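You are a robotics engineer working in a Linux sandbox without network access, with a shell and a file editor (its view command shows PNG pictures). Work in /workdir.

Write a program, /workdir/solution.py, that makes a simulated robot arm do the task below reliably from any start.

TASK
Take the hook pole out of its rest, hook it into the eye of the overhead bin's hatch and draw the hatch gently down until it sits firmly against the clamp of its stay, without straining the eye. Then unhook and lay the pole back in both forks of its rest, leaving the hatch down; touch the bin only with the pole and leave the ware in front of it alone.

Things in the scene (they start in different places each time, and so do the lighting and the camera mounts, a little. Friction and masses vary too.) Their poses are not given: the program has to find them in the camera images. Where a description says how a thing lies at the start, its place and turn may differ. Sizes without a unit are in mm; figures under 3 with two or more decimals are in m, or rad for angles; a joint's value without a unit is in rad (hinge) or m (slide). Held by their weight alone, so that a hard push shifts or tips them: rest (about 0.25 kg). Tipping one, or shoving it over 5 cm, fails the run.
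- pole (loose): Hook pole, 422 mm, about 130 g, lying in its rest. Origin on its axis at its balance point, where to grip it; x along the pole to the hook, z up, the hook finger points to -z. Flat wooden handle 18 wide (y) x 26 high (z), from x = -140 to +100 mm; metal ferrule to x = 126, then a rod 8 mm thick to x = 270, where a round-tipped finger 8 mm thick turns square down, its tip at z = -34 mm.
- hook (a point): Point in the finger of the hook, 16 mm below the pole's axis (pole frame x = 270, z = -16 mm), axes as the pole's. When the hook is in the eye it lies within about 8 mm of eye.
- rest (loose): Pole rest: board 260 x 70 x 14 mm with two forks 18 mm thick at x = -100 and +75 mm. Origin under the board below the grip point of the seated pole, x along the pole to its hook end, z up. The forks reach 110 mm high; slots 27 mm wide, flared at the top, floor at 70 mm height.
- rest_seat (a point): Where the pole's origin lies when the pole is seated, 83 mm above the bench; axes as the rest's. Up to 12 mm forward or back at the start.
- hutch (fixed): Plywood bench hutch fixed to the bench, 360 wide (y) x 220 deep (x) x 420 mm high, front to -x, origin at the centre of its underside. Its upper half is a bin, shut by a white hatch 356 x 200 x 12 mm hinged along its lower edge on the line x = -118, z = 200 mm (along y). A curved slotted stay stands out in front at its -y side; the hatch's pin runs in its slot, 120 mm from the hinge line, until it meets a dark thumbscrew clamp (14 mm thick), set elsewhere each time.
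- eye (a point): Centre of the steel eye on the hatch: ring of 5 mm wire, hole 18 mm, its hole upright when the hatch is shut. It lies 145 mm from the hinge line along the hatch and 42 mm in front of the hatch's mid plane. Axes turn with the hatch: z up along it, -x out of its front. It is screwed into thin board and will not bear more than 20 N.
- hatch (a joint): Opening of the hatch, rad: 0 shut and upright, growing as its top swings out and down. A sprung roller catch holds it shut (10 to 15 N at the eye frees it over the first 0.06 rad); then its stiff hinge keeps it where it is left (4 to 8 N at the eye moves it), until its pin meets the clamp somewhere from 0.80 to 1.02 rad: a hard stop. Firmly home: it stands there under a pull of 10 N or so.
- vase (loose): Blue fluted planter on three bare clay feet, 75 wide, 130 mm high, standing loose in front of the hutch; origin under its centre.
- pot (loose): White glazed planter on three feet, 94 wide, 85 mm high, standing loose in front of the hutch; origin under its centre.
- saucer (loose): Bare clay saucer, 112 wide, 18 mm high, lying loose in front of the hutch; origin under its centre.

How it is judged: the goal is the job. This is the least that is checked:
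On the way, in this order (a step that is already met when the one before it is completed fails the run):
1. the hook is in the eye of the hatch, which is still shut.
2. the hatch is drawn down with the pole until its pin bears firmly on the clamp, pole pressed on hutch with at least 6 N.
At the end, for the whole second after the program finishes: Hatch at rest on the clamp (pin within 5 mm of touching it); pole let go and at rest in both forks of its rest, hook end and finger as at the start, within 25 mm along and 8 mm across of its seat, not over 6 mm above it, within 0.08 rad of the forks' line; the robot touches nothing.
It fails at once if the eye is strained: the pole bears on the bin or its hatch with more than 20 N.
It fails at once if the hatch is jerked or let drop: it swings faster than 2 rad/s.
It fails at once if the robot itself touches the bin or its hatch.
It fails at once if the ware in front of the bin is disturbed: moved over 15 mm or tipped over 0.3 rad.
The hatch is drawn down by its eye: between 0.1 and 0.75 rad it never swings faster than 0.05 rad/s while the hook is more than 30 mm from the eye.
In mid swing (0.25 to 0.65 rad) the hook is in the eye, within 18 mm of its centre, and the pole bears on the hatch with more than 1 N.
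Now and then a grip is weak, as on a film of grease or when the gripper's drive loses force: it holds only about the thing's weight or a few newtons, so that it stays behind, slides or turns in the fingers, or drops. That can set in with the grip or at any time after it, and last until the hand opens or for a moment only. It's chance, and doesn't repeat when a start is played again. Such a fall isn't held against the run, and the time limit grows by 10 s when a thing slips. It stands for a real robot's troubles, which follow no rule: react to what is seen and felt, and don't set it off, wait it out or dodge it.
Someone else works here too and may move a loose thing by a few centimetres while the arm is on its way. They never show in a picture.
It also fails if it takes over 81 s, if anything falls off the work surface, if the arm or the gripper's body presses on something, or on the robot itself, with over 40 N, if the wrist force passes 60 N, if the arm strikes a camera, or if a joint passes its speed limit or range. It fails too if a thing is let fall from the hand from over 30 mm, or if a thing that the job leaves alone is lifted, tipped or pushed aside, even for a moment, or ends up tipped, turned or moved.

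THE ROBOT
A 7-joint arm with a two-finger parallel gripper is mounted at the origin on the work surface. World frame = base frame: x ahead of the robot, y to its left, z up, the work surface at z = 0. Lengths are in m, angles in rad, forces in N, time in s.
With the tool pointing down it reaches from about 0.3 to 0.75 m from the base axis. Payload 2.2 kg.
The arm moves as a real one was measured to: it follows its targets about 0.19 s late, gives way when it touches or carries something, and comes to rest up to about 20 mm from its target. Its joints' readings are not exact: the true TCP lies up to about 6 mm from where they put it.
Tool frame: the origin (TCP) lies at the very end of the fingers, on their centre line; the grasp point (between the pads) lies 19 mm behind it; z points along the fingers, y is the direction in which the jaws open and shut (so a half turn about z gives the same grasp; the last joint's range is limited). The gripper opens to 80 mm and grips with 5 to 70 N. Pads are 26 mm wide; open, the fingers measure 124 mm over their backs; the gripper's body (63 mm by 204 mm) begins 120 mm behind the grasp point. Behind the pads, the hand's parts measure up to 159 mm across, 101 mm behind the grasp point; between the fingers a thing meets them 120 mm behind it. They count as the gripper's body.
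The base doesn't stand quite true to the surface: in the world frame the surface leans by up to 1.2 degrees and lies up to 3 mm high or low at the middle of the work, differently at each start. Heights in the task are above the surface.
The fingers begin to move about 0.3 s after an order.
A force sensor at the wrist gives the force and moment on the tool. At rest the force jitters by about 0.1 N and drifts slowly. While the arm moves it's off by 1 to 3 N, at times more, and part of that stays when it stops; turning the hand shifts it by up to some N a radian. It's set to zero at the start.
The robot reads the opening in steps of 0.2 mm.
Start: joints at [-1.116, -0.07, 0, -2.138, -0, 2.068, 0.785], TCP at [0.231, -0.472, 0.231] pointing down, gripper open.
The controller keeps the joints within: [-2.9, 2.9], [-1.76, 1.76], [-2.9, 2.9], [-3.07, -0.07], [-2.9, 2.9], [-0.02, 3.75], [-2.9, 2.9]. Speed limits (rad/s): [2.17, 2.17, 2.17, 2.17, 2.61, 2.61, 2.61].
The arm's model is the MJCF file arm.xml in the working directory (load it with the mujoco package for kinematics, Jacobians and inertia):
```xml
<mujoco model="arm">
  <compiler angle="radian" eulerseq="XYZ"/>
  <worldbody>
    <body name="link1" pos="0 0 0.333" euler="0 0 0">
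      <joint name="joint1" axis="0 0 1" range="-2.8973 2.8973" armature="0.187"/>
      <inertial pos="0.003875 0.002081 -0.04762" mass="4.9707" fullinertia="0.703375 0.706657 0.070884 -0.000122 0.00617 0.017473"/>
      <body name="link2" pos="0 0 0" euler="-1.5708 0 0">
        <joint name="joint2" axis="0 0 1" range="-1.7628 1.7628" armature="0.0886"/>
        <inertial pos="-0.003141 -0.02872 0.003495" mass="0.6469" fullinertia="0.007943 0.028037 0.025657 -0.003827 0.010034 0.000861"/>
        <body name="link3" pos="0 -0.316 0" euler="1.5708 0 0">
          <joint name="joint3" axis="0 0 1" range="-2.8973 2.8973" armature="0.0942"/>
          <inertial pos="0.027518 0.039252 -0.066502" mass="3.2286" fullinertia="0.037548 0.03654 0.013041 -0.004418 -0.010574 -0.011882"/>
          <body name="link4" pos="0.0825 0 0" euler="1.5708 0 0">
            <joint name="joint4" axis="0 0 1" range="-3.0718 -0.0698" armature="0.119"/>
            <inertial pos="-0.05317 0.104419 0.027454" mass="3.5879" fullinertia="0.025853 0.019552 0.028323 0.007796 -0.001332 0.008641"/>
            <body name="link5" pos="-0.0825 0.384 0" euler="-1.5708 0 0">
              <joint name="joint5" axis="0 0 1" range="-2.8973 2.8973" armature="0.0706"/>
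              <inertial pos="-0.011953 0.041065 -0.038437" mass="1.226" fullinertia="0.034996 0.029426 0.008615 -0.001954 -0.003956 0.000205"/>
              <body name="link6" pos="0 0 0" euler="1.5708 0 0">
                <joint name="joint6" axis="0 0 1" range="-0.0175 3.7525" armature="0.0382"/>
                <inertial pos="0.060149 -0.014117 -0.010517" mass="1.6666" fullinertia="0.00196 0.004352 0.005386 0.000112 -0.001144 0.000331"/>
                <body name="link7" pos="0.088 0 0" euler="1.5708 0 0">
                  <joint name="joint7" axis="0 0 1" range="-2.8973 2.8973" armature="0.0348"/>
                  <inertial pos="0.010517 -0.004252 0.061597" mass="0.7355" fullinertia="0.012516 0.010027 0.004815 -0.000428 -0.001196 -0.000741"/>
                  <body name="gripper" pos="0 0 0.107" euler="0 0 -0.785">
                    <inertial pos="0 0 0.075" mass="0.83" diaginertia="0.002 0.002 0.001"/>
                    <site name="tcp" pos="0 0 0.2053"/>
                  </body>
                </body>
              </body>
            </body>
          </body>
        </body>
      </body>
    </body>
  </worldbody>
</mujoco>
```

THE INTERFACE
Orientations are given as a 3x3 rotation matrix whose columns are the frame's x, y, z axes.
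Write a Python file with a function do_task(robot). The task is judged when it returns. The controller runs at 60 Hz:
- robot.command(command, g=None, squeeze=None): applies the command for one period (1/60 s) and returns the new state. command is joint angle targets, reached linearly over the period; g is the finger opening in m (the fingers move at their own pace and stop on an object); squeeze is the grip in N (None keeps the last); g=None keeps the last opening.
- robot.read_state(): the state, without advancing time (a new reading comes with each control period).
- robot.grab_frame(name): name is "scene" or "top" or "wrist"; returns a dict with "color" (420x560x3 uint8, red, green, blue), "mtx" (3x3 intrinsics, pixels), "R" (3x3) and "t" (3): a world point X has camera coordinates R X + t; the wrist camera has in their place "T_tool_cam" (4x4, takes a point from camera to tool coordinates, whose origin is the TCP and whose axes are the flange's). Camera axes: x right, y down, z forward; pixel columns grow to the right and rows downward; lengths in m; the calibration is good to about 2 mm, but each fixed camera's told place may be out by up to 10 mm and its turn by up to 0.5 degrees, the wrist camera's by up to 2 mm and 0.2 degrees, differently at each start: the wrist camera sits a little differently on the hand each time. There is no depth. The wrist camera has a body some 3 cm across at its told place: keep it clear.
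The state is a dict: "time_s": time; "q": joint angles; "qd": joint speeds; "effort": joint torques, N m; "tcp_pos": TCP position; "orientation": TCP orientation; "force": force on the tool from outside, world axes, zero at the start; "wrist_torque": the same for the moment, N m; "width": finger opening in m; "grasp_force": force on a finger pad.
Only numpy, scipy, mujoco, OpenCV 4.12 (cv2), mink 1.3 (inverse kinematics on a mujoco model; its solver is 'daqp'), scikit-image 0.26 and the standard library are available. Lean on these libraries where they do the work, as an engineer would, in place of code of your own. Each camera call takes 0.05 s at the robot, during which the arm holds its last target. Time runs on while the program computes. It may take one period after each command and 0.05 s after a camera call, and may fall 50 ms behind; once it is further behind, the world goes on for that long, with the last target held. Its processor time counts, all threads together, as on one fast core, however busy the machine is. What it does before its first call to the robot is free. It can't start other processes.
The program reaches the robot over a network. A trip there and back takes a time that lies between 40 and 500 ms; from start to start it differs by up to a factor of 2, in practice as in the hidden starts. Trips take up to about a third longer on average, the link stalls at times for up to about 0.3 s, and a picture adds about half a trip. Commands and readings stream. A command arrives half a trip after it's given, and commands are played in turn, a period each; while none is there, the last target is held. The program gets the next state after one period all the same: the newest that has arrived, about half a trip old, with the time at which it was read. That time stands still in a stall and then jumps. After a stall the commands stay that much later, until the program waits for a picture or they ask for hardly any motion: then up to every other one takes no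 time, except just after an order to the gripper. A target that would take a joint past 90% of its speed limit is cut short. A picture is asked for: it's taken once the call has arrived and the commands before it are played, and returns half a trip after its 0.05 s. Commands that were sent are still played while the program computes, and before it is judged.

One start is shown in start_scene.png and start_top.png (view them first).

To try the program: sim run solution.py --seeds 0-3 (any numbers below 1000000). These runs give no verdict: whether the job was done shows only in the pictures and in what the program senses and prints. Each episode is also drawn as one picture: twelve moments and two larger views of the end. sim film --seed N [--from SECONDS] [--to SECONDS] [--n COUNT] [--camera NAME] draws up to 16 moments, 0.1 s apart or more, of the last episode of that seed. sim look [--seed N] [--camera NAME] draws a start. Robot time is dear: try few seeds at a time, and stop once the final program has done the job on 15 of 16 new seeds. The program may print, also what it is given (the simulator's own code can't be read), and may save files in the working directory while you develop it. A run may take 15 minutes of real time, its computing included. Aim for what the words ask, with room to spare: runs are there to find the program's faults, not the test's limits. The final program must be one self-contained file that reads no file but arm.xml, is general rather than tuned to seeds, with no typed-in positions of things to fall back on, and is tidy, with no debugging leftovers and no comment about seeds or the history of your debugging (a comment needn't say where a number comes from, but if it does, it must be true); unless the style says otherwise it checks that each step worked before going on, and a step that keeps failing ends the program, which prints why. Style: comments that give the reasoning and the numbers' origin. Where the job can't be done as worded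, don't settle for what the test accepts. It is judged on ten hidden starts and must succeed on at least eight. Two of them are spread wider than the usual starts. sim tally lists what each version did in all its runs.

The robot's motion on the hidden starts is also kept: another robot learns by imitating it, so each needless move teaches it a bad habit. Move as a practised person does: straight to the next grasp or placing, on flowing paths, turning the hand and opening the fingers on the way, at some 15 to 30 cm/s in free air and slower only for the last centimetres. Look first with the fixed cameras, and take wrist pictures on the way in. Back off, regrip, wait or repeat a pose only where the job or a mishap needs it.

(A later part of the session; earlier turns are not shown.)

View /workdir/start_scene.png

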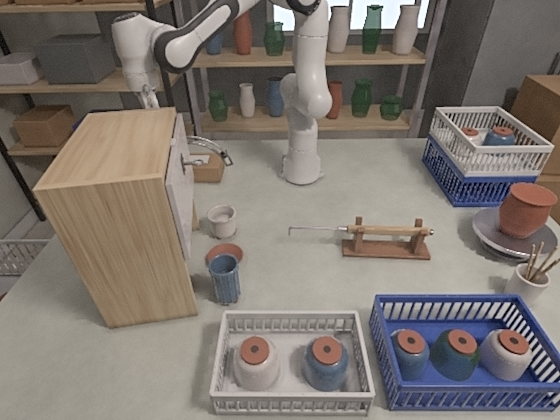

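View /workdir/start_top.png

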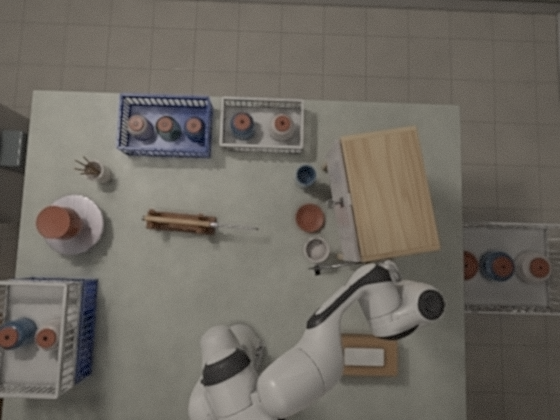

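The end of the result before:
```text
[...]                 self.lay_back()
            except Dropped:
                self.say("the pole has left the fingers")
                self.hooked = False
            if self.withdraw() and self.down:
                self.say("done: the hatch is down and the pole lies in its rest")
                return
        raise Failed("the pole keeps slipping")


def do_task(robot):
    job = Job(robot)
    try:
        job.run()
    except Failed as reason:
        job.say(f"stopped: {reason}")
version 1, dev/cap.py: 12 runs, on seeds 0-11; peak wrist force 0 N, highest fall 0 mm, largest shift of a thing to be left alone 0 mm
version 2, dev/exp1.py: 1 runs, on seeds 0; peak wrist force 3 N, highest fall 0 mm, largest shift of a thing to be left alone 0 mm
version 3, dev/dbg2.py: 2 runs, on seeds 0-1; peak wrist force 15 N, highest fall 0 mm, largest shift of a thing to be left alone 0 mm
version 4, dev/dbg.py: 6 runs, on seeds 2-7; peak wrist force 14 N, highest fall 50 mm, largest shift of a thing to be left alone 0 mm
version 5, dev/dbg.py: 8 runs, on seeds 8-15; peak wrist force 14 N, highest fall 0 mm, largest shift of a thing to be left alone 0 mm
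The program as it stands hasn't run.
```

```bash
cd /workdir; export OMP_NUM_THREADS=1; nproc; sed -n '/__main__/,$p' dev/mysim.py; time python dev/mysim.py "[(s,{}) for s in range(100,108)]+[(s,dict(wide=1.5)) for s in range(110,122)]" 0 2>&1 | tail -60
```

```text
1
if __name__=='__main__':
    from multiprocessing import Pool
    jobs=eval(sys.argv[1]); v=int(sys.argv[2]) if len(sys.argv)>2 else 0
    for a,b in Pool(4).imap(one,jobs):
        print(a)
        if v==2: print(b)
        elif v==1 or (v==0 and 'BAD' in a): print('\n'.join(l for l in b.split('\n') if ' ang ' not in l))
100 {} OK  t 26.1 catch 12.3 hinge 3.2 stop 1.00 end 1.00 peak 12.7 firm 12.3 w 0.86 touch 0 knock 0.0 eye 1.2 mid 9.4 pole [-1.  2. -0. -1. -0. -0.] rest moved 0 tip 0.00
101 {} OK  t 25.2 catch 13.9 hinge 3.4 stop 0.88 end 0.88 peak 15.2 firm 15.2 w 0.82 touch 0 knock 0.0 eye 0.9 mid 8.1 pole [ 0.  0. -0.  0. -0. -0.] rest moved 0 tip 0.00
102 {} OK  t 24.9 catch 14.0 hinge 3.4 stop 0.92 end 0.92 peak 14.5 firm 12.6 w 1.01 touch 0 knock 0.0 eye 0.5 mid 7.4 pole [ 1.  0. -0.  1. -0.  0.] rest moved 0 tip 0.00
103 {} OK  t 25.2 catch 12.4 hinge 4.1 stop 0.95 end 0.95 peak 12.3 firm 11.8 w 0.86 touch 0 knock 0.0 eye 0.6 mid 7.3 pole [-3. -0. -0. -0. -0. -0.] rest moved 0 tip 0.00
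104 {} OK  t 26.9 catch 12.0 hinge 5.4 stop 0.89 end 0.89 peak 13.6 firm 13.6 w 0.68 touch 0 knock 0.0 eye 0.9 mid 9.0 pole [-1.  1. -0.  0. -0. -0.] rest moved 0 tip 0.00
105 {} OK  t 24.8 catch 11.9 hinge 3.6 stop 0.92 end 0.92 peak 14.2 firm 14.2 w 0.93 touch 0 knock 0.0 eye 0.3 mid 7.3 pole [ 1.  2. -0. -1. -0. -0.] rest moved 0 tip 0.00
106 {} OK  t 24.3 catch 10.3 hinge 2.8 stop 0.84 end 0.84 peak 12.9 firm 12.9 w 0.67 touch 0 knock 0.0 eye 0.4 mid 11.3 pole [ 1.  0. -0.  1. -0.  0.] rest moved 0 tip 0.00
107 {} OK  t 26.7 catch 9.4 hinge 5.4 stop 1.02 end 1.02 peak 14.3 firm 14.3 w 0.48 touch 0 knock 0.0 eye 0.3 mid 7.4 pole [-1.  0. -0.  1. -0.  0.] rest moved 0 tip 0.00
110 {'wide': 1.5} OK  t 25.7 catch 9.0 hinge 4.1 stop 0.95 end 0.95 peak 13.0 firm 13.0 w 0.54 touch 0 knock 0.0 eye 0.4 mid 8.3 pole [-2. -0. -0. -2. -0. -0.] rest moved 0 tip 0.00
111 {'wide': 1.5} OK  t 24.7 catch 9.9 hinge 3.3 stop 1.01 end 1.01 peak 11.9 firm 11.9 w 0.78 touch 0 knock 0.0 eye 0.8 mid 7.1 pole [-3.  1. -0.  1. -0. -0.] rest moved 0 tip 0.00
112 {'wide': 1.5} OK  t 26.1 catch 10.2 hinge 5.1 stop 0.86 end 0.86 peak 12.5 firm 12.5 w 0.68 touch 0 knock 0.0 eye 0.7 mid 7.0 pole [-1.  1. -0. -1. -0. -0.] rest moved 0 tip 0.00
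113 {'wide': 1.5} OK  t 26.8 catch 8.7 hinge 5.0 stop 0.84 end 0.84 peak 11.7 firm 11.7 w 0.57 touch 0 knock 0.0 eye 0.7 mid 6.3 pole [-1.  0. -0.  0. -0.  0.] rest moved 0 tip 0.00
114 {'wide': 1.5} OK  t 25.9 catch 13.4 hinge 3.0 stop 0.91 end 0.91 peak 13.9 firm 12.5 w 0.80 touch 0 knock 0.0 eye 0.5 mid 9.5 pole [-3.  1. -0. -1. -0. -0.] rest moved 0 tip 0.00
115 {'wide': 1.5} OK  t 24.5 catch 9.7 hinge 4.1 stop 0.89 end 0.89 peak 14.0 firm 14.0 w 0.61 touch 0 knock 0.0 eye 0.3 mid 8.9 pole [-0.  0. -0. -1. -0. -0.] rest moved 0 tip 0.00
116 {'wide': 1.5} OK  t 26.2 catch 10.2 hinge 4.3 stop 0.92 end 0.92 peak 10.8 firm 10.8 w 0.71 touch 0 knock 0.0 eye 0.3 mid 5.8 pole [ 1.  1. -0. -2. -0. -0.] rest moved 0 tip 0.00
117 {'wide': 1.5} OK  t 25.1 catch 9.5 hinge 4.5 stop 0.89 end 0.89 peak 12.8 firm 12.8 w 0.50 touch 0 knock 0.0 eye 0.4 mid 9.4 pole [-1.  1. -0. -1. -0. -0.] rest moved 0 tip 0.00
118 {'wide': 1.5} OK  t 26.7 catch 10.9 hinge 5.6 stop 1.00 end 1.00 peak 14.5 firm 14.5 w 0.55 touch 0 knock 0.0 eye 0.3 mid 7.2 pole [ 1.  1. -0. -1. -0. -0.] rest moved 0 tip 0.00
119 {'wide': 1.5} OK  t 25.4 catch 11.6 hinge 5.9 stop 0.80 end 0.80 peak 15.4 firm 15.4 w 0.50 touch 0 knock 0.0 eye 0.3 mid 7.9 pole [-1. -0. -0. -0. -0. -0.] rest moved 0 tip 0.00
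120 {'wide': 1.5} OK  t 26.1 catch 13.9 hinge 4.8 stop 0.88 end 0.88 peak 14.3 firm 13.1 w 0.63 touch 0 knock 0.0 eye 0.2 mid 9.6 pole [ 1.  1. -0. -0. -0. -0.] rest moved 0 tip 0.00
121 {'wide': 1.5} OK  t 25.0 catch 9.7 hinge 2.7 stop 0.89 end 0.89 peak 14.0 firm 14.0 w 0.63 touch 0 knock 0.0 eye 0.8 mid 7.7 pole [-1.  1. -0. -2. -0. -0.] rest moved 0 tip 0.00

real	0m26.985s
user	1m40.230s
sys	0m0.339s
```

```bash
cd /workdir; export OMP_NUM_THREADS=1; cat dev/mysim.py | sed -n 1,260p
```

```bash
cd /workdir; export OMP_NUM_THREADS=1; time python dev/mysim.py "[(200+i,dict(mover=(t,d))) for i,(t,d) in enumerate([(1.5,(.03,.02)),(3,(-.03,.03)),(4.2,(.0,-.035)),(9,(.035,0)),(14,(-.02,-.03)),(19,(.02,.03)),(21,(.0,.03)),(22,(.03,-.02))])]+[(220+i,dict(fault=('drive',t,d,h))) for i,(t,d,h) in enumerate([(0,99,3),(0.3,.4,1.5),(1.5,99,3),(2,.4,1.5),(5,99,4),(7,.4,3),(9,99,4),(11,.5,2),(14,99,3),(15,.5,1.5)])]+[(240+i,dict(fault=('grease',t,d,h))) for i,(t,d,h) in enumerate([(0,99,4),(0,99,1.5),(0.3,.4,1.5),(1.5,99,3),(2,.4,1.3),(5,99,4),(7,.4,3),(9,99,4),(9,99,2),(11,.5,2),(14,99,3),(15,.5,1.2),(14,99,1.4)])]" 0 2>&1 | cut -c1-230
```

```text
"""My own stand-in for the robot, built from the task text and the identified arm model."""
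import sys,re,importlib.util,numpy as np,mujoco,cv2,pickle,time
from collections import deque
sys.path.insert(0,'/workdir/dev')
import full as S
from full import pose,inv,apply,box,norm
def T_of(p,m):
    T=np.eye(4);T[:3,:3]=m.reshape(3,3);T[:3,3]=p;return T
def bx(P,extra=''):
    lo,hi=P.min(0),P.max(0); return '<geom type="box" pos="%f %f %f" size="%f %f %f" %s/>'%(*(lo+hi)/2,*(hi-lo)/2,extra)
class Sim:
    def __init__(s,seed,wide=1.,fault=None,mover=None):
        r=s.r=np.random.default_rng(seed); U=r.uniform; s.fault=fault; s.mover=mover
        hy=-1.57+U(-.33,.33)*wide; eye=np.array([.54+U(-.05,.05)*wide,-.32+U(-.06,.06)*wide]); hp=eye+.16*np.array([np.cos(hy),np.sin(hy)])
        hp[0]+=max(0,.283+.0-(hp-[.231,-.472])@[-np.sin(hy),np.cos(hy)]+.008)
        ry=-1.57+U(-.25,.25)*wide; rp=np.array([.51+U(-.04,.04)*wide,.28+U(-.07,.07)*wide]); sl=U(-.012,.012)
        s.stop=U(.8,1.02); s.catch=U(8.5,14); s.hf=U(2.6,6); s.mu=U(.6,1.); mu=U(.2,.5)
        x=open('/workdir/arm.xml').read()
        fr=S.FRICTION*U(.85,1.15,7)
        for j in range(7): x=x.replace(f'name="joint{j+1}"',f'name="joint{j+1}" frictionloss="{fr[j]}" solreffriction="0.004 1" solimpfriction="0.999 0.9999 0.001"')
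        f=''.join(f'<body name="f{i}" pos="0 0 0.2053"><joint name="f{i}" type="slide" axis="0 {sg} 0" range="0 0.04" armature="0.3" damping="100"/><geom name="pad{i}" type="box" pos="0 {sg*.005} -0.03" size="0.013 0.005 0.03" mass="0.01" priority="1" friction="{s.mu}" solref="0.005 1"/></body>' for i,sg in enumerate((1,-1)))
        x=x.replace('<site name="tcp"',f+'<geom name="hand" type="box" pos="0 0 0.033" size="0.025 0.1 0.033" mass="0"/><geom name="cam" type="sphere" pos="0.084 -0.016 0.02" size="0.02" mass="0"/><site name="ft"/><site name="tcp"')
        ring=''.join('<geom type="capsule" size="0.0025" fromto="%f %f .145 %f %f .145" friction="%f"/>'%(-.042+.0115*np.cos(a),.0115*np.sin(a),-.042+.0115*np.cos(a+np.pi/6),.0115*np.sin(a+np.pi/6),mu) for a in np.arange(12)*np.pi/6)
        rest=''.join(bx(p,'density="450"') if len(set(np.round(p[:,2],5)))==2 else '' for p in S.REST)
        for xx in (-.1,.075):
            for sg in (1,-1): rest+=f'<geom type="box" pos="{xx} {sg*.0235} .0995" size=".009 .006 .0115" euler="{-sg*.42} 0 0" density="450"/>'
        pp=rp+sl*np.array([np.cos(ry),np.sin(ry)])
        w=f'''<geom name="table" type="plane" size="2 2 .1" friction=".5"/>
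<body name="hutch" pos="{hp[0]} {hp[1]} 0" euler="0 0 {hy}">{''.join(bx(p) for p in S.HUTCH)}{bx(box((-.24,-.11),(-.205,-.183),(.25,.33)))}
<body name="hatch" pos="-.118 0 .2"><joint name="hatch" axis="0 -1 0" range="0 {s.stop}" frictionloss="{s.hf*.151}" solreffriction="0.004 1" solimpfriction="0.999 0.9999 0.001" solreflimit="0.004 1" armature="0.002" damping="0.02"/>{bx(S.HATCH,'mass=".4"')}{ring}<geom type="capsule" size=".003" fromto="0 0 .145 -.029 0 .145"/></body></body>
<body name="rest" pos="{rp[0]} {rp[1]} 0" euler="0 0 {ry}"><freejoint name="rest"/>{rest}</body>
<body name="pole" pos="{pp[0]} {pp[1]} .083" euler="0 0 {ry}"><freejoint name="pole"/><inertial pos="0 0 -.0005" mass=".13" diaginertia="2e-5 .0018 .0018"/>{bx(S.HANDLE)}<geom type="capsule" size=".008" fromto=".1 0 0 .118 0 0"/><geom type="capsule" size=".004" fromto=".12 0 0 .27 0 0"/><geom type="capsule" size=".004" fromto=".27 0 0 .27 0 -.03"/></body>'''
        x=x.replace('</worldbody>',w+'</worldbody><contact><exclude body1="hutch" body2="hatch"/><exclude body1="f0" body2="f1"/></contact><equality><joint joint1="f0" joint2="f1" solref="0.004 1"/></equality>').replace('<worldbody>','<option timestep="0.00166667" integrator="implicitfast" cone="elliptic" impratio="10" noslip_iterations="3"/><default><geom friction=".3" solref="0.006 1"/></default><worldbody>')
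        m=s.m=mujoco.MjModel.from_xml_string(x); d=s.d=mujoco.MjData(m)
        s.q0=np.array([-1.116,-.07,0,-2.138,0,2.068,.785]); d.qpos[:7]=s.q0; d.qpos[7:9]=.04; mujoco.mj_forward(m,d)
        s.am=mujoco.MjModel.from_xml_path('/workdir/arm.xml'); s.ad=mujoco.MjData(s.am)
        s.qoff=U(-.003,.003,7); s.tgt=s.q0+s.qoff; s.half=int(r.integers(2,4)); s.cq=deque([(s.tgt,None)]*(s.half+5)); s.gq=deque([.08]*14); s.g=.08
        s.extra=U(2.3,3.7); s.b=U(-6,6,3); s.R0=d.site('tcp').xmat.reshape(3,3).copy(); s.fn=np.zeros(3); s.pad=0
        c=pickle.load(open(f'/workdir/data/c{seed%12}.pkl','rb')); s.c=c
        s.camerr={n:S.nudge(np.r_[U(-1,1,3)*a,U(-1,1,3)*b]) for n,a,b in (('scene',.006,.005),('top',.006,.005),('wrist',.0012,.002))}
        s.bid=lambda n:m.body(n).id; s.F=np.zeros(3); s.sq=deque([s.read()]*(s.half+1),maxlen=s.half+1)
        s.peak=0; s.wmax=0; s.touch=0; s.ineye=9; s.firm=0; s.mid=0; s.knock=0; s.rest0=s.T('rest'); s.tip=0; s.weak=0; s.t_grip=None; s.trace=[]; s.fdone=False
    def T(s,n): b=s.d.body(n); return T_of(b.xpos,b.xmat)
    def read(s):
        d=s.d; q=d.qpos[:7]+s.qoff; s.ad.qpos[:]=q; mujoco.mj_kinematics(s.am,s.ad); t=s.ad.site('tcp'); R=t.xmat.reshape(3,3).copy()
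        s.fn=.9*s.fn+s.r.normal(0,.04+.45*min(1,norm(d.qvel[:7])),3)*.6
        return dict(time_s=d.time,q=q,qd=d.qvel[:7].copy(),tcp_pos=t.xpos.copy(),orientation=R,force=s.F+(R-s.R0)@s.b+s.fn+s.r.normal(0,.1,3),wrist_torque=np.zeros(3),effort=np.zeros(7),width=d.qpos[7]+d.qpos[8],grasp_force=s.pad)
    def period(s):
        m,d=s.m,s.d; new,g=s.cq.popleft() if s.cq else (s.tgt,None)
        if g is not None: s.g=g
        s.gq.append(s.g); g=s.gq.popleft(); J=np.zeros((6,m.nv)); sq=70; mu=s.mu
        if s.pad>30 and s.t_grip is None: s.t_grip=d.time
        if s.fault and s.t_grip and not s.fdone:
            kind,t0,dur,holds=s.fault; on=t0<=d.time-s.t_grip<t0+dur
            if on and g>.03: s.fdone=True
            elif on:
                if kind=='grease': mu=holds/140
                else: sq=holds/2/mu
        if s.mover and d.time>s.mover[0]:
            for n in ('rest','pole')[:1+(s.pad<1)]: d.joint(n).qpos[:2]+=s.mover[1]
            s.rest0[:2,3]+=s.mover[1]; s.mover=None
        for i in (0,1): m.geom(f'pad{i}').friction[0]=mu
        gid=s.bid('gripper'); hid=s.bid('hatch'); pid=s.bid('pole'); hj=m.joint('hatch').dofadr[0]
        for k in range(10):
            tg=s.tgt+(new-s.tgt)*(k+1)/10; mujoco.mj_step1(m,d); mujoco.mj_jacBody(m,d,J[:3],J[3:],gid); A=J[:,:7]
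            d.qfrc_applied[:7]=d.qfrc_bias[:7]+(S.JOINT_SPRING+A.T@S.FLANGE_SPRING@A)@(tg-d.qpos[:7]-s.qoff)-(S.JOINT_DAMPER+A.T@S.FLANGE_DAMPER@A)@d.qvel[:7]-A[2]*s.extra
            v=d.qvel[7:9].mean(); e=g/2-d.qpos[7:9].mean()
            d.qfrc_applied[7:9]=(-sq if s.pad>.3 or abs(v)<.01 and d.qpos[7]<.02 else -min(6,sq+3)) if g==0 else np.clip(e*3000,-6,6)
            th=d.joint('hatch').qpos[0]; d.qfrc_applied[hj]=d.qfrc_bias[hj]-((s.catch-s.hf)*.151*min(1,(.06-th)/.02) if th<.06 else 0)
            mujoco.mj_step2(m,d)
        s.tgt=new; f=np.zeros(6); F=np.zeros(3); pad=0; eye=0; kn=0
        for i,c in enumerate(d.contact):
            b={m.body(m.geom_bodyid[x]).name for x in c.geom}; mujoco.mj_contactForce(m,d,i,f); W=c.frame.reshape(3,3).T@f[:3]
            rob=[m.body(m.geom_bodyid[x]).name in('f0','f1','gripper') for x in c.geom]
            if any(rob):
                F+=W if rob[1] else -W
                if 'pole' in b: pad+=f[0]/2
                elif b&{'hutch','hatch'}: s.touch+=1
                else: kn+=f[0]
            elif 'pole' in b and b&{'hutch','hatch'}: eye+=norm(f[:3])
        s.F=F; s.pad=pad; s.knock=max(s.knock,kn); th=d.joint('hatch').qpos[0]
        dist=norm((s.T('pole')@S.HOOK)[:3,3]-apply(s.T('hatch'),S.EYE))
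        s.peak=max(s.peak,eye); s.wmax=max(s.wmax,abs(d.joint('hatch').qvel[0])); s.tip=max(s.tip,np.arccos(min(1,s.T('rest')[2,2])))
        if th<.01: s.ineye=min(s.ineye,dist)
        if .25<th<.65 and eye>1: s.mid=max(s.mid,dist)
        if th>s.stop-.005: s.firm=max(s.firm,eye)
        s.trace.append((d.time,th,eye,dist)); s.sq.append(s.read())
    def read_state(s): return s.sq[0]
    def command(s,c,g=None,sq=None):
        s.cq.append((np.array(c),g))
        if s.r.random()<.002 and len(s.cq)<12: s.cq.extend([(np.array(c),g)]*int(s.r.integers(3,12)))
        s.period()
        if len(s.cq)>s.half+5 and norm(s.cq[0][0]-s.cq[1][0])<3e-4 and s.r.random()<.5: s.cq.popleft()
        return s.sq[0]
    def grab_frame(s,n):
        last=s.cq[-1]
        for _ in range(len(s.cq)-5+2): s.period(); s.cq.extend([last]*(5-len(s.cq)))
        f=dict(s.c[n]); t=s.d.site('tcp'); tool=T_of(t.xpos,t.xmat)
        C=s.camerr[n]@(inv(tool@f['T_tool_cam']) if n=='wrist' else S.told(f)); f['color']=s.render(C,f['mtx'],tool)
        for _ in range(s.half+1): s.period(); s.cq.append(last)
        s.cq.extend([last]*(s.half+5-len(s.cq))); return f
    def render(s,C,K,tool):
        im=np.full((420,560,3),140,np.uint8); H=s.T('hutch');P=s.T('pole'); w=s.d.qpos[7]*2
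        cyl=lambda a,b,r:S.prism((a,b),[(r*np.cos(t),r*np.sin(t)) for t in np.arange(8)*np.pi/4])
        fg=[S.prism((-.013,.013),[(g*(w/2+y),z) for y,z in ((0,0),(.03,-.06),(.035,-.1),(0,-.1))]) for g in (-1,1)]
        hatch=[(s.T('hatch'),S.HATCH,(190,190,190))]; hut=[(H,p,(165,140,105)) for p in S.HUTCH]
        L=(hut+hatch if (inv(C@H))[0,3]<-.11 else hatch+hut)+[(s.T('rest'),p,(115,80,58)) for p in S.REST]+[(P,cyl(.12,.274,.004),(100,)*3),(P,box((.266,.274),(-.003,.003),(-.034,0)),(100,)*3),(P,cyl(.1,.126,.008),(110,)*3),(P,cyl(-.148,-.14,.008),(110,)*3),(P,S.HANDLE,(160,125,95))]+[(tool,p,(120,85,45)) for p in fg]+[(tool,box((-.03,.03),(-.1,.1),(-.2,-.14)),(120,)*3)]
        im=cv2.resize(im,None,fx=3,fy=3)
        for T,p,c in L:
            X=apply(C@T,p)
            if X[:,2].min()<.03: continue
            uv=((X[:,:2]/X[:,2:]*K[0,0]+K[:2,2])+.5)*3-.5
            cv2.fillConvexPoly(im,cv2.convexHull(np.int32(np.round(uv*8))),c,shift=3)
        im=cv2.GaussianBlur(cv2.resize(im,(560,420),interpolation=cv2.INTER_AREA),(0,0),.7)
        return np.clip(im+s.r.normal(0,2,im.shape),0,255).astype(np.uint8)
    def verdict(s):
        for _ in range(60): s.period()
        x=S.coordinates(inv(s.T('rest')@S.SEAT)@s.T('pole')); th=s.d.joint('hatch').qpos[0]; mv=norm((s.T('rest')-s.rest0)[:3,3])
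        ok=s.peak<20 and s.wmax<2 and not s.touch and s.ineye<.008 and s.firm>9 and s.mid<.018 and s.stop-th<.04 and abs(x[0])<.025 and abs(x[1])<.008 and x[2]<.006 and abs(x[3])<.08 and abs(x[5])<.3 and s.tip<.2 and s.d.time<(91 if s.fault else 81) and s.pad==0
        return f"{'OK ' if ok else 'BAD'} t {s.d.time:.1f} catch {s.catch:.1f} hinge {s.hf:.1f} stop {s.stop:.2f} end {th:.2f} peak {s.peak:.1f} firm {s.firm:.1f} w {s.wmax:.2f} touch {s.touch} knock {s.knock:.1f} eye {s.ineye*1e3:.1f} mid {s.mid*1e3:.1f} pole {np.round(x*1e3)} rest moved {mv*1e3:.0f} tip {s.tip:.2f}"
def one(a):
    import io,contextlib,traceback
    seed,kw=a; sim=Sim(seed,**kw); b=io.StringIO()
    with contextlib.redirect_stdout(b):
        try: S.do_task(sim)
        except Exception: print(traceback.format_exc())
    return f'{seed} {kw} '+sim.verdict(),b.getvalue()
if __name__=='__main__':
    from multiprocessing import Pool
    jobs=eval(sys.argv[1]); v=int(sys.argv[2]) if len(sys.argv)>2 else 0
    for a,b in Pool(4).imap(one,jobs):
        print(a)
        if v==2: print(b)
        elif v==1 or (v==0 and 'BAD' in a): print('\n'.join(l for l in b.split('\n') if ' ang ' not in l))
```

```text
200 {'mover': (1.5, (0.03, 0.02))} OK  t 25.1 catch 8.8 hinge 3.9 stop 0.88 end 0.88 peak 13.6 firm 13.6 w 0.56 touch 0 knock 0.0 eye 0.8 mid 7.2 pole [-0.  1. -0.  0. -0. -0.] rest moved 0 tip 0.00
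201 {'mover': (3, (-0.03, 0.03))} OK  t 27.6 catch 13.4 hinge 5.9 stop 0.92 end 0.92 peak 13.8 firm 13.4 w 0.59 touch 0 knock 0.0 eye 0.8 mid 7.0 pole [-2.  1. -0.  0. -0. -0.] rest moved 0 tip 0.00
202 {'mover': (4.2, (0.0, -0.035))} OK  t 26.6 catch 9.7 hinge 5.7 stop 0.98 end 0.98 peak 13.4 firm 13.4 w 0.52 touch 0 knock 0.0 eye 0.3 mid 7.9 pole [ 1.  1. -0. -1. -0. -0.] rest moved 0 tip 0.00
203 {'mover': (9, (0.035, 0))} OK  t 27.9 catch 12.4 hinge 5.6 stop 0.90 end 0.90 peak 13.8 firm 13.8 w 0.63 touch 0 knock 0.0 eye 2.6 mid 7.7 pole [-5.  1. -0.  1. -0. -0.] rest moved 0 tip 0.00
204 {'mover': (14, (-0.02, -0.03))} OK  t 25.9 catch 13.8 hinge 5.2 stop 0.86 end 0.86 peak 14.3 firm 13.2 w 0.76 touch 0 knock 0.0 eye 0.5 mid 7.3 pole [ 0.  1. -0.  1. -0.  0.] rest moved 0 tip 0.00
205 {'mover': (19, (0.02, 0.03))} OK  t 25.9 catch 10.6 hinge 5.9 stop 0.82 end 0.82 peak 14.3 firm 14.3 w 0.49 touch 0 knock 0.0 eye 0.9 mid 7.4 pole [ 1.  4. -0.  1. -0.  0.] rest moved 0 tip 0.00
206 {'mover': (21, (0.0, 0.03))} OK  t 27.7 catch 12.0 hinge 5.6 stop 0.99 end 0.99 peak 13.9 firm 13.9 w 0.60 touch 0 knock 0.0 eye 0.7 mid 7.6 pole [-1. -2. -0.  5. -0.  0.] rest moved 0 tip 0.00
207 {'mover': (22, (0.03, -0.02))} OK  t 29.1 catch 12.1 hinge 6.0 stop 0.86 end 0.86 peak 13.7 firm 13.7 w 0.69 touch 0 knock 0.0 eye 0.7 mid 7.6 pole [-0. -2. -0.  1. -0.  0.] rest moved 0 tip 0.00
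220 {'fault': ('drive', 0, 99, 3)} OK  t 27.8 catch 13.2 hinge 3.1 stop 1.01 end 1.01 peak 14.9 firm 14.9 w 0.74 touch 0 knock 0.0 eye 0.5 mid 8.5 pole [-1. -0. -0.  1. -0.  0.] rest moved 0 tip 0.00
221 {'fault': ('drive', 0.3, 0.4, 1.5)} OK  t 28.8 catch 9.1 hinge 4.8 stop 0.84 end 0.84 peak 12.5 firm 12.5 w 0.54 touch 0 knock 0.0 eye 0.5 mid 8.2 pole [-0.  1. -0.  2. -0.  0.] rest moved 0 tip 0.00
222 {'fault': ('drive', 1.5, 99, 3)} OK  t 35.3 catch 11.6 hinge 4.2 stop 0.92 end 0.92 peak 12.8 firm 12.8 w 0.86 touch 0 knock 0.0 eye 0.1 mid 6.4 pole [ 0.  1. -0.  0. -0. -0.] rest moved 0 tip 0.00
223 {'fault': ('drive', 2, 0.4, 1.5)} OK  t 36.1 catch 10.3 hinge 5.2 stop 0.94 end 0.94 peak 15.5 firm 15.5 w 0.55 touch 0 knock 0.0 eye 0.7 mid 7.4 pole [ 2.  2. -0. -0. -0. -0.] rest moved 0 tip 0.00
224 {'fault': ('drive', 5, 99, 4)} OK  t 40.6 catch 10.4 hinge 3.2 stop 1.00 end 1.00 peak 12.8 firm 12.8 w 0.66 touch 0 knock 0.0 eye 0.5 mid 7.0 pole [-4.  0. -0.  0. -0. -0.] rest moved 0 tip 0.00
225 {'fault': ('drive', 7, 0.4, 3)} OK  t 33.9 catch 10.4 hinge 5.7 stop 0.96 end 0.96 peak 10.9 firm 10.4 w 0.50 touch 0 knock 0.0 eye 0.4 mid 7.1 pole [ 1.  1. -0.  1. -0.  0.] rest moved 0 tip 0.00
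226 {'fault': ('drive', 9, 99, 4)} OK  t 38.8 catch 12.9 hinge 4.8 stop 0.81 end 0.81 peak 12.9 firm 12.0 w 0.69 touch 0 knock 0.0 eye 0.1 mid 7.3 pole [ 1.  1. -0. -2. -0. -0.] rest moved 0 tip 0.00
227 {'fault': ('drive', 11, 0.5, 2)} OK  t 43.3 catch 9.2 hinge 3.2 stop 1.01 end 1.01 peak 13.5 firm 13.5 w 0.68 touch 0 knock 0.0 eye 0.7 mid 7.1 pole [-2.  1. -0.  0. -0. -0.] rest moved 0 tip 0.00
228 {'fault': ('drive', 14, 99, 3)} OK  t 26.8 catch 9.1 hinge 5.9 stop 1.01 end 1.01 peak 13.4 firm 13.4 w 0.46 touch 0 knock 0.0 eye 0.7 mid 7.1 pole [ 0.  1. -0.  2. -0.  0.] rest moved 0 tip 0.00
229 {'fault': ('drive', 15, 0.5, 1.5)} OK  t 26.0 catch 10.7 hinge 5.3 stop 0.88 end 0.88 peak 13.6 firm 13.6 w 0.58 touch 0 knock 0.0 eye 0.2 mid 7.6 pole [-3. -0. -0.  1. -0.  0.] rest moved 0 tip 0.00
240 {'fault': ('grease', 0, 99, 4)} OK  t 43.3 catch 13.2 hinge 3.9 stop 0.96 end 0.96 peak 13.9 firm 12.6 w 0.73 touch 0 knock 0.0 eye 0.7 mid 7.0 pole [-1.  2. -0.  2. -0.  0.] rest moved 0 tip 0.00
241 {'fault': ('grease', 0, 99, 1.5)} BAD t 20.3 catch 10.9 hinge 3.0 stop 0.90 end -0.00 peak 107.9 firm 0.0 w 0.11 touch 0 knock 0.0 eye 0.2 mid 0.0 pole [ 423.  164.   47. -456.  976.   11.] rest moved 0 tip 0.00
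  0.2 s  way [-0.18  0.03 -0.  ] gap 0.016 0.020
  4.1 s  rest 1.00 moved [-0.7 -5.7 -2.1 -3.1]
  4.1 s    lying 0.48 1.00 [-7.9  0.7  0.  -2.9]
  5.5 s  rest 1.00 moved [ 0.2 -0.2 -0.2 -0. ]
  5.5 s    lying 0.50 0.00 [-7.9  0.6 -0.   0. ]
  5.5 s  grasp off [1.1 1.3 2.8 1.5 0.2 1.7]
  6.3 s  pull turn 0.00 pitch 0.5 gap 0.131
  9.0 s  pole [1.   1.   1.   0.59 0.5  1.   1.  ] x [-0.8  0.5 -2.1  5.9  1.5  0.6  1.3 -0.1] grip [-0.4  0.  -1.   0.  -2.3  0. ]
  9.0 s  find rest [0.9803921568627451] [-1.  4.  0.  6.  0. -0.]
   opening 0.104 0.63 0.63
  9.6 s  aimed [-1.8 -0.4 -0.4]
 10.7 s  in [ 0.7 -0.   2.8] F [-0.1  0.  -0.4]
 11.7 s  end of pull: firm False angle 0.058 force 1.4 peak 1.6 hinge 0.0
 12.5 s  pole [1.   1.   1.   0.65 0.   1.   1.  ] x [ 0.7 -4.2 12.4  0.2 -0.  -0.   0.2 -0. ] grip [ 13.3   0.  -34.    0.  112.4  -0. ]
   opening 0.128 0.63 0.61
 12.5 s  the pole has slid in the fingers
 14.0 s  the pole has left the fingers
 16.7 s  rest 1.00 moved [-0.3  0.2  0.3  0.1]
 16.7 s    lying 0.00 0.50 [-25.9   0.    0.    0. ]
 16.8 s  rest 1.00 moved [-0.   0.   0.1 -0. ]
 16.8 s    lying 0.00 1.00 [-25.8  -0.    0.   -0. ]
 17.0 s  find rest [1.0] [-0.  4.  0.  4. -0. -0.]
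 17.7 s  rest 1.00 moved [ 0.  -0.1  0.   0.3]
 17.7 s    lying 0.00 1.00 [-29.6   0.    0.    0. ]
 17.8 s  find rest [1.0] [-0.  4.  0.  4. -0. -0.]
 18.3 s  rest 1.00 moved [ 0.1  0.  -0.1 -0.3]
 18.3 s    lying 0.00 0.50 [-30.   0.   0.   0.]
 18.4 s  find rest [1.0] [-0.  4.  0.  5.  0. -0.]
 18.9 s  rest 0.99 moved [-0.1  0.1 -0.   0.2]
 18.9 s    lying 0.00 0.50 [-29.8  -0.    0.   -0. ]
 19.0 s  find rest [1.0] [-0.  4.  0.  4. -0.  0.]
 19.3 s  stopped: the pole is not seen in its rest, or can't be reached

242 {'fault': ('grease', 0.3, 0.4, 1.5)} OK  t 26.1 catch 12.4 hinge 5.4 stop 0.94 end 0.94 peak 14.6 firm 14.6 w 0.84 touch 0 knock 0.0 eye 0.6 mid 6.8 pole [-3.  2. -0. -2. -0. -0.] rest moved 0 tip 0.00
243 {'fault': ('grease', 1.5, 99, 3)} OK  t 42.8 catch 12.6 hinge 5.0 stop 0.97 end 0.97 peak 13.4 firm 12.2 w 0.81 touch 0 knock 0.0 eye 0.4 mid 7.8 pole [ 1.  0. -0. -2. -0. -0.] rest moved 0 tip 0.00
244 {'fault': ('grease', 2, 0.4, 1.3)} OK  t 24.6 catch 12.2 hinge 4.7 stop 0.83 end 0.83 peak 13.3 firm 13.3 w 0.89 touch 0 knock 0.0 eye 1.3 mid 6.8 pole [-2.  2. -0.  2. -0.  0.] rest moved 0 tip 0.00
245 {'fault': ('grease', 5, 99, 4)} OK  t 42.7 catch 9.8 hinge 3.2 stop 0.86 end 0.86 peak 13.6 firm 13.6 w 0.72 touch 0 knock 0.0 eye 0.7 mid 7.3 pole [ 1.  2. -0. -1. -0. -0.] rest moved 0 tip 0.00
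246 {'fault': ('grease', 7, 0.4, 3)} OK  t 29.1 catch 9.2 hinge 3.2 stop 1.01 end 1.01 peak 12.3 firm 12.3 w 0.71 touch 0 knock 0.0 eye 0.7 mid 10.8 pole [-3.  2. -0. -1. -0. -0.] rest moved 0 tip 0.00
247 {'fault': ('grease', 9, 99, 4)} OK  t 43.0 catch 8.5 hinge 3.9 stop 0.97 end 0.97 peak 14.4 firm 14.4 w 0.52 touch 0 knock 0.0 eye 0.4 mid 7.7 pole [-0. -0. -0. -2. -0. -0.] rest moved 0 tip 0.00
248 {'fault': ('grease', 9, 99, 2)} BAD t 27.2 catch 11.0 hinge 3.8 stop 0.93 end 0.77 peak 11.5 firm 0.0 w 0.68 touch 0 knock 0.0 eye 1.9 mid 6.4 pole [  58.  104.  -74.  -28.   -0. 1571.] rest moved 1 tip 0.00
  0.2 s  way [-0.12 -0.01  0.08] gap 0.052 0.052
  4.2 s  rest 1.00 moved [-0.6 -1.3 -1.8  1.7]
  4.2 s    lying 0.48 0.75 [ 7.9  0.6  0.  -3. ]
  5.6 s  rest 1.00 moved [ 0.8 -0.2 -0.3 -0.5]
  5.6 s    lying 0.50 0.00 [ 7.9  0.5  0.  -0.6]
  5.6 s  grasp off [0.7 1.1 2.8 0.5 1.8 1.7]
  6.4 s  pull turn 0.00 pitch 0.5 gap 0.041
  9.2 s  pole [1.   1.   1.   0.73 1.   1.   1.  ] x [ 0.3  0.8  4.2  1.3  0.   2.2 -0.5 -0. ] grip [ 0.7  0.  -0.8  0.   2.3  0. ]
  9.2 s  find rest [0.9903846153846154] [-1. -0.  0. -3.  0. -0.]
   opening 0.312 0.71 0.66
  9.8 s  aimed [-1.9 -0.2  0.5]
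 10.8 s  in [0.1 0.2 1.3] F [-0.  -0.  -0.4]
   opening 0.344 3.15 2.43
 13.0 s  check 0.344 0.335
   opening 0.664 3.08 2.74
 14.8 s  check 0.664 0.657
   opening 0.768 3.17 2.81
 16.0 s  check 0.768 0.952
 16.0 s  end of pull: firm False angle 0.952 force 2.2 peak 10.9 hinge 3.8
 16.7 s  pole [1.   0.5  1.   0.81 0.   1.   1.  ] x [-2.   0.1  9.1  0.6  0.1  0.   0.5 -0. ] grip [ 23.9  -0.  -16.6   0.  109.1   0. ]
   opening 0.768 3.38 2.85
 16.7 s  the pole has slid in the fingers
 19.2 s  pole [1.   0.5  1.   0.63 0.   1.   1.  ] x [  4.5  -6.7 -38.3   0.1  -0.   -0.    0.2   0.1] grip [  3.   -0.  -35.8   0.  161.7  -0. ]
   opening 0.776 3.36 2.85
 19.2 s  the grip is weak: laying the pole back to take it afresh
 22.3 s  the pole has left the fingers
 23.9 s  rest 1.00 moved [-0.1  0.3  0.2 -1.1]
 23.9 s    lying 0.00 0.50 [11.3 -0.   0.   0. ]
 24.0 s  rest 1.00 moved [-0.  -0.  -0.1 -0.1]
 24.0 s    lying 0.00 0.50 [11.4 -0.   0.   0. ]
 24.1 s  find rest [1.0] [-0. -0.  0. -6. -0.  0.]
 24.6 s  rest 1.00 moved [-0.1  0.   0.2  0.3]
 24.6 s    lying 0.00 0.50 [12.3 -0.   0.   0. ]
 24.7 s  find rest [1.0] [-0.  0.  0. -7. -0. -0.]
 25.2 s  rest 1.00 moved [ 0.1  0.  -0.2 -0.4]
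 25.2 s    lying 0.00 0.50 [12.3 -0.  -0.   0. ]
 25.3 s  find rest [1.0] [-0. -0.  0. -6.  0. -0.]
 25.8 s  rest 1.00 moved [-0.1  0.   0.   0.1]
 25.8 s    lying 0.00 0.50 [12.4 -0.  -0.   0. ]
 25.9 s  find rest [1.0] [-0. -0.  0. -6. -0.  0.]
 26.2 s  stopped: the pole is not seen in its rest, or can't be reached

249 {'fault': ('grease', 11, 0.5, 2)} OK  t 30.7 catch 9.5 hinge 5.3 stop 0.88 end 0.88 peak 14.0 firm 14.0 w 1.83 touch 0 knock 0.0 eye 0.6 mid 7.4 pole [-3. -0. -0.  2. -0.  0.] rest moved 0 tip 0.00
250 {'fault': ('grease', 14, 99, 3)} OK  t 25.8 catch 13.0 hinge 2.9 stop 0.92 end 0.92 peak 14.3 firm 14.3 w 1.11 touch 0 knock 0.0 eye 0.5 mid 7.6 pole [-2.  2. -0.  1. -0. -0.] rest moved 0 tip 0.00
251 {'fault': ('grease', 15, 0.5, 1.2)} OK  t 24.5 catch 11.0 hinge 3.9 stop 0.83 end 0.83 peak 14.7 firm 14.7 w 0.75 touch 0 knock 0.0 eye 1.1 mid 7.7 pole [-2.  1. -0.  0. -0. -0.] rest moved 0 tip 0.00
252 {'fault': ('grease', 14, 99, 1.4)} OK  t 24.0 catch 8.8 hinge 4.3 stop 0.85 end 0.85 peak 13.8 firm 13.8 w 0.55 touch 0 knock 0.0 eye 0.5 mid 7.4 pole [-3. -0. -0.  1. -0.  0.] rest moved 0 tip 0.00

real	0m50.645s
user	3m7.536s
sys	0m0.442s
```

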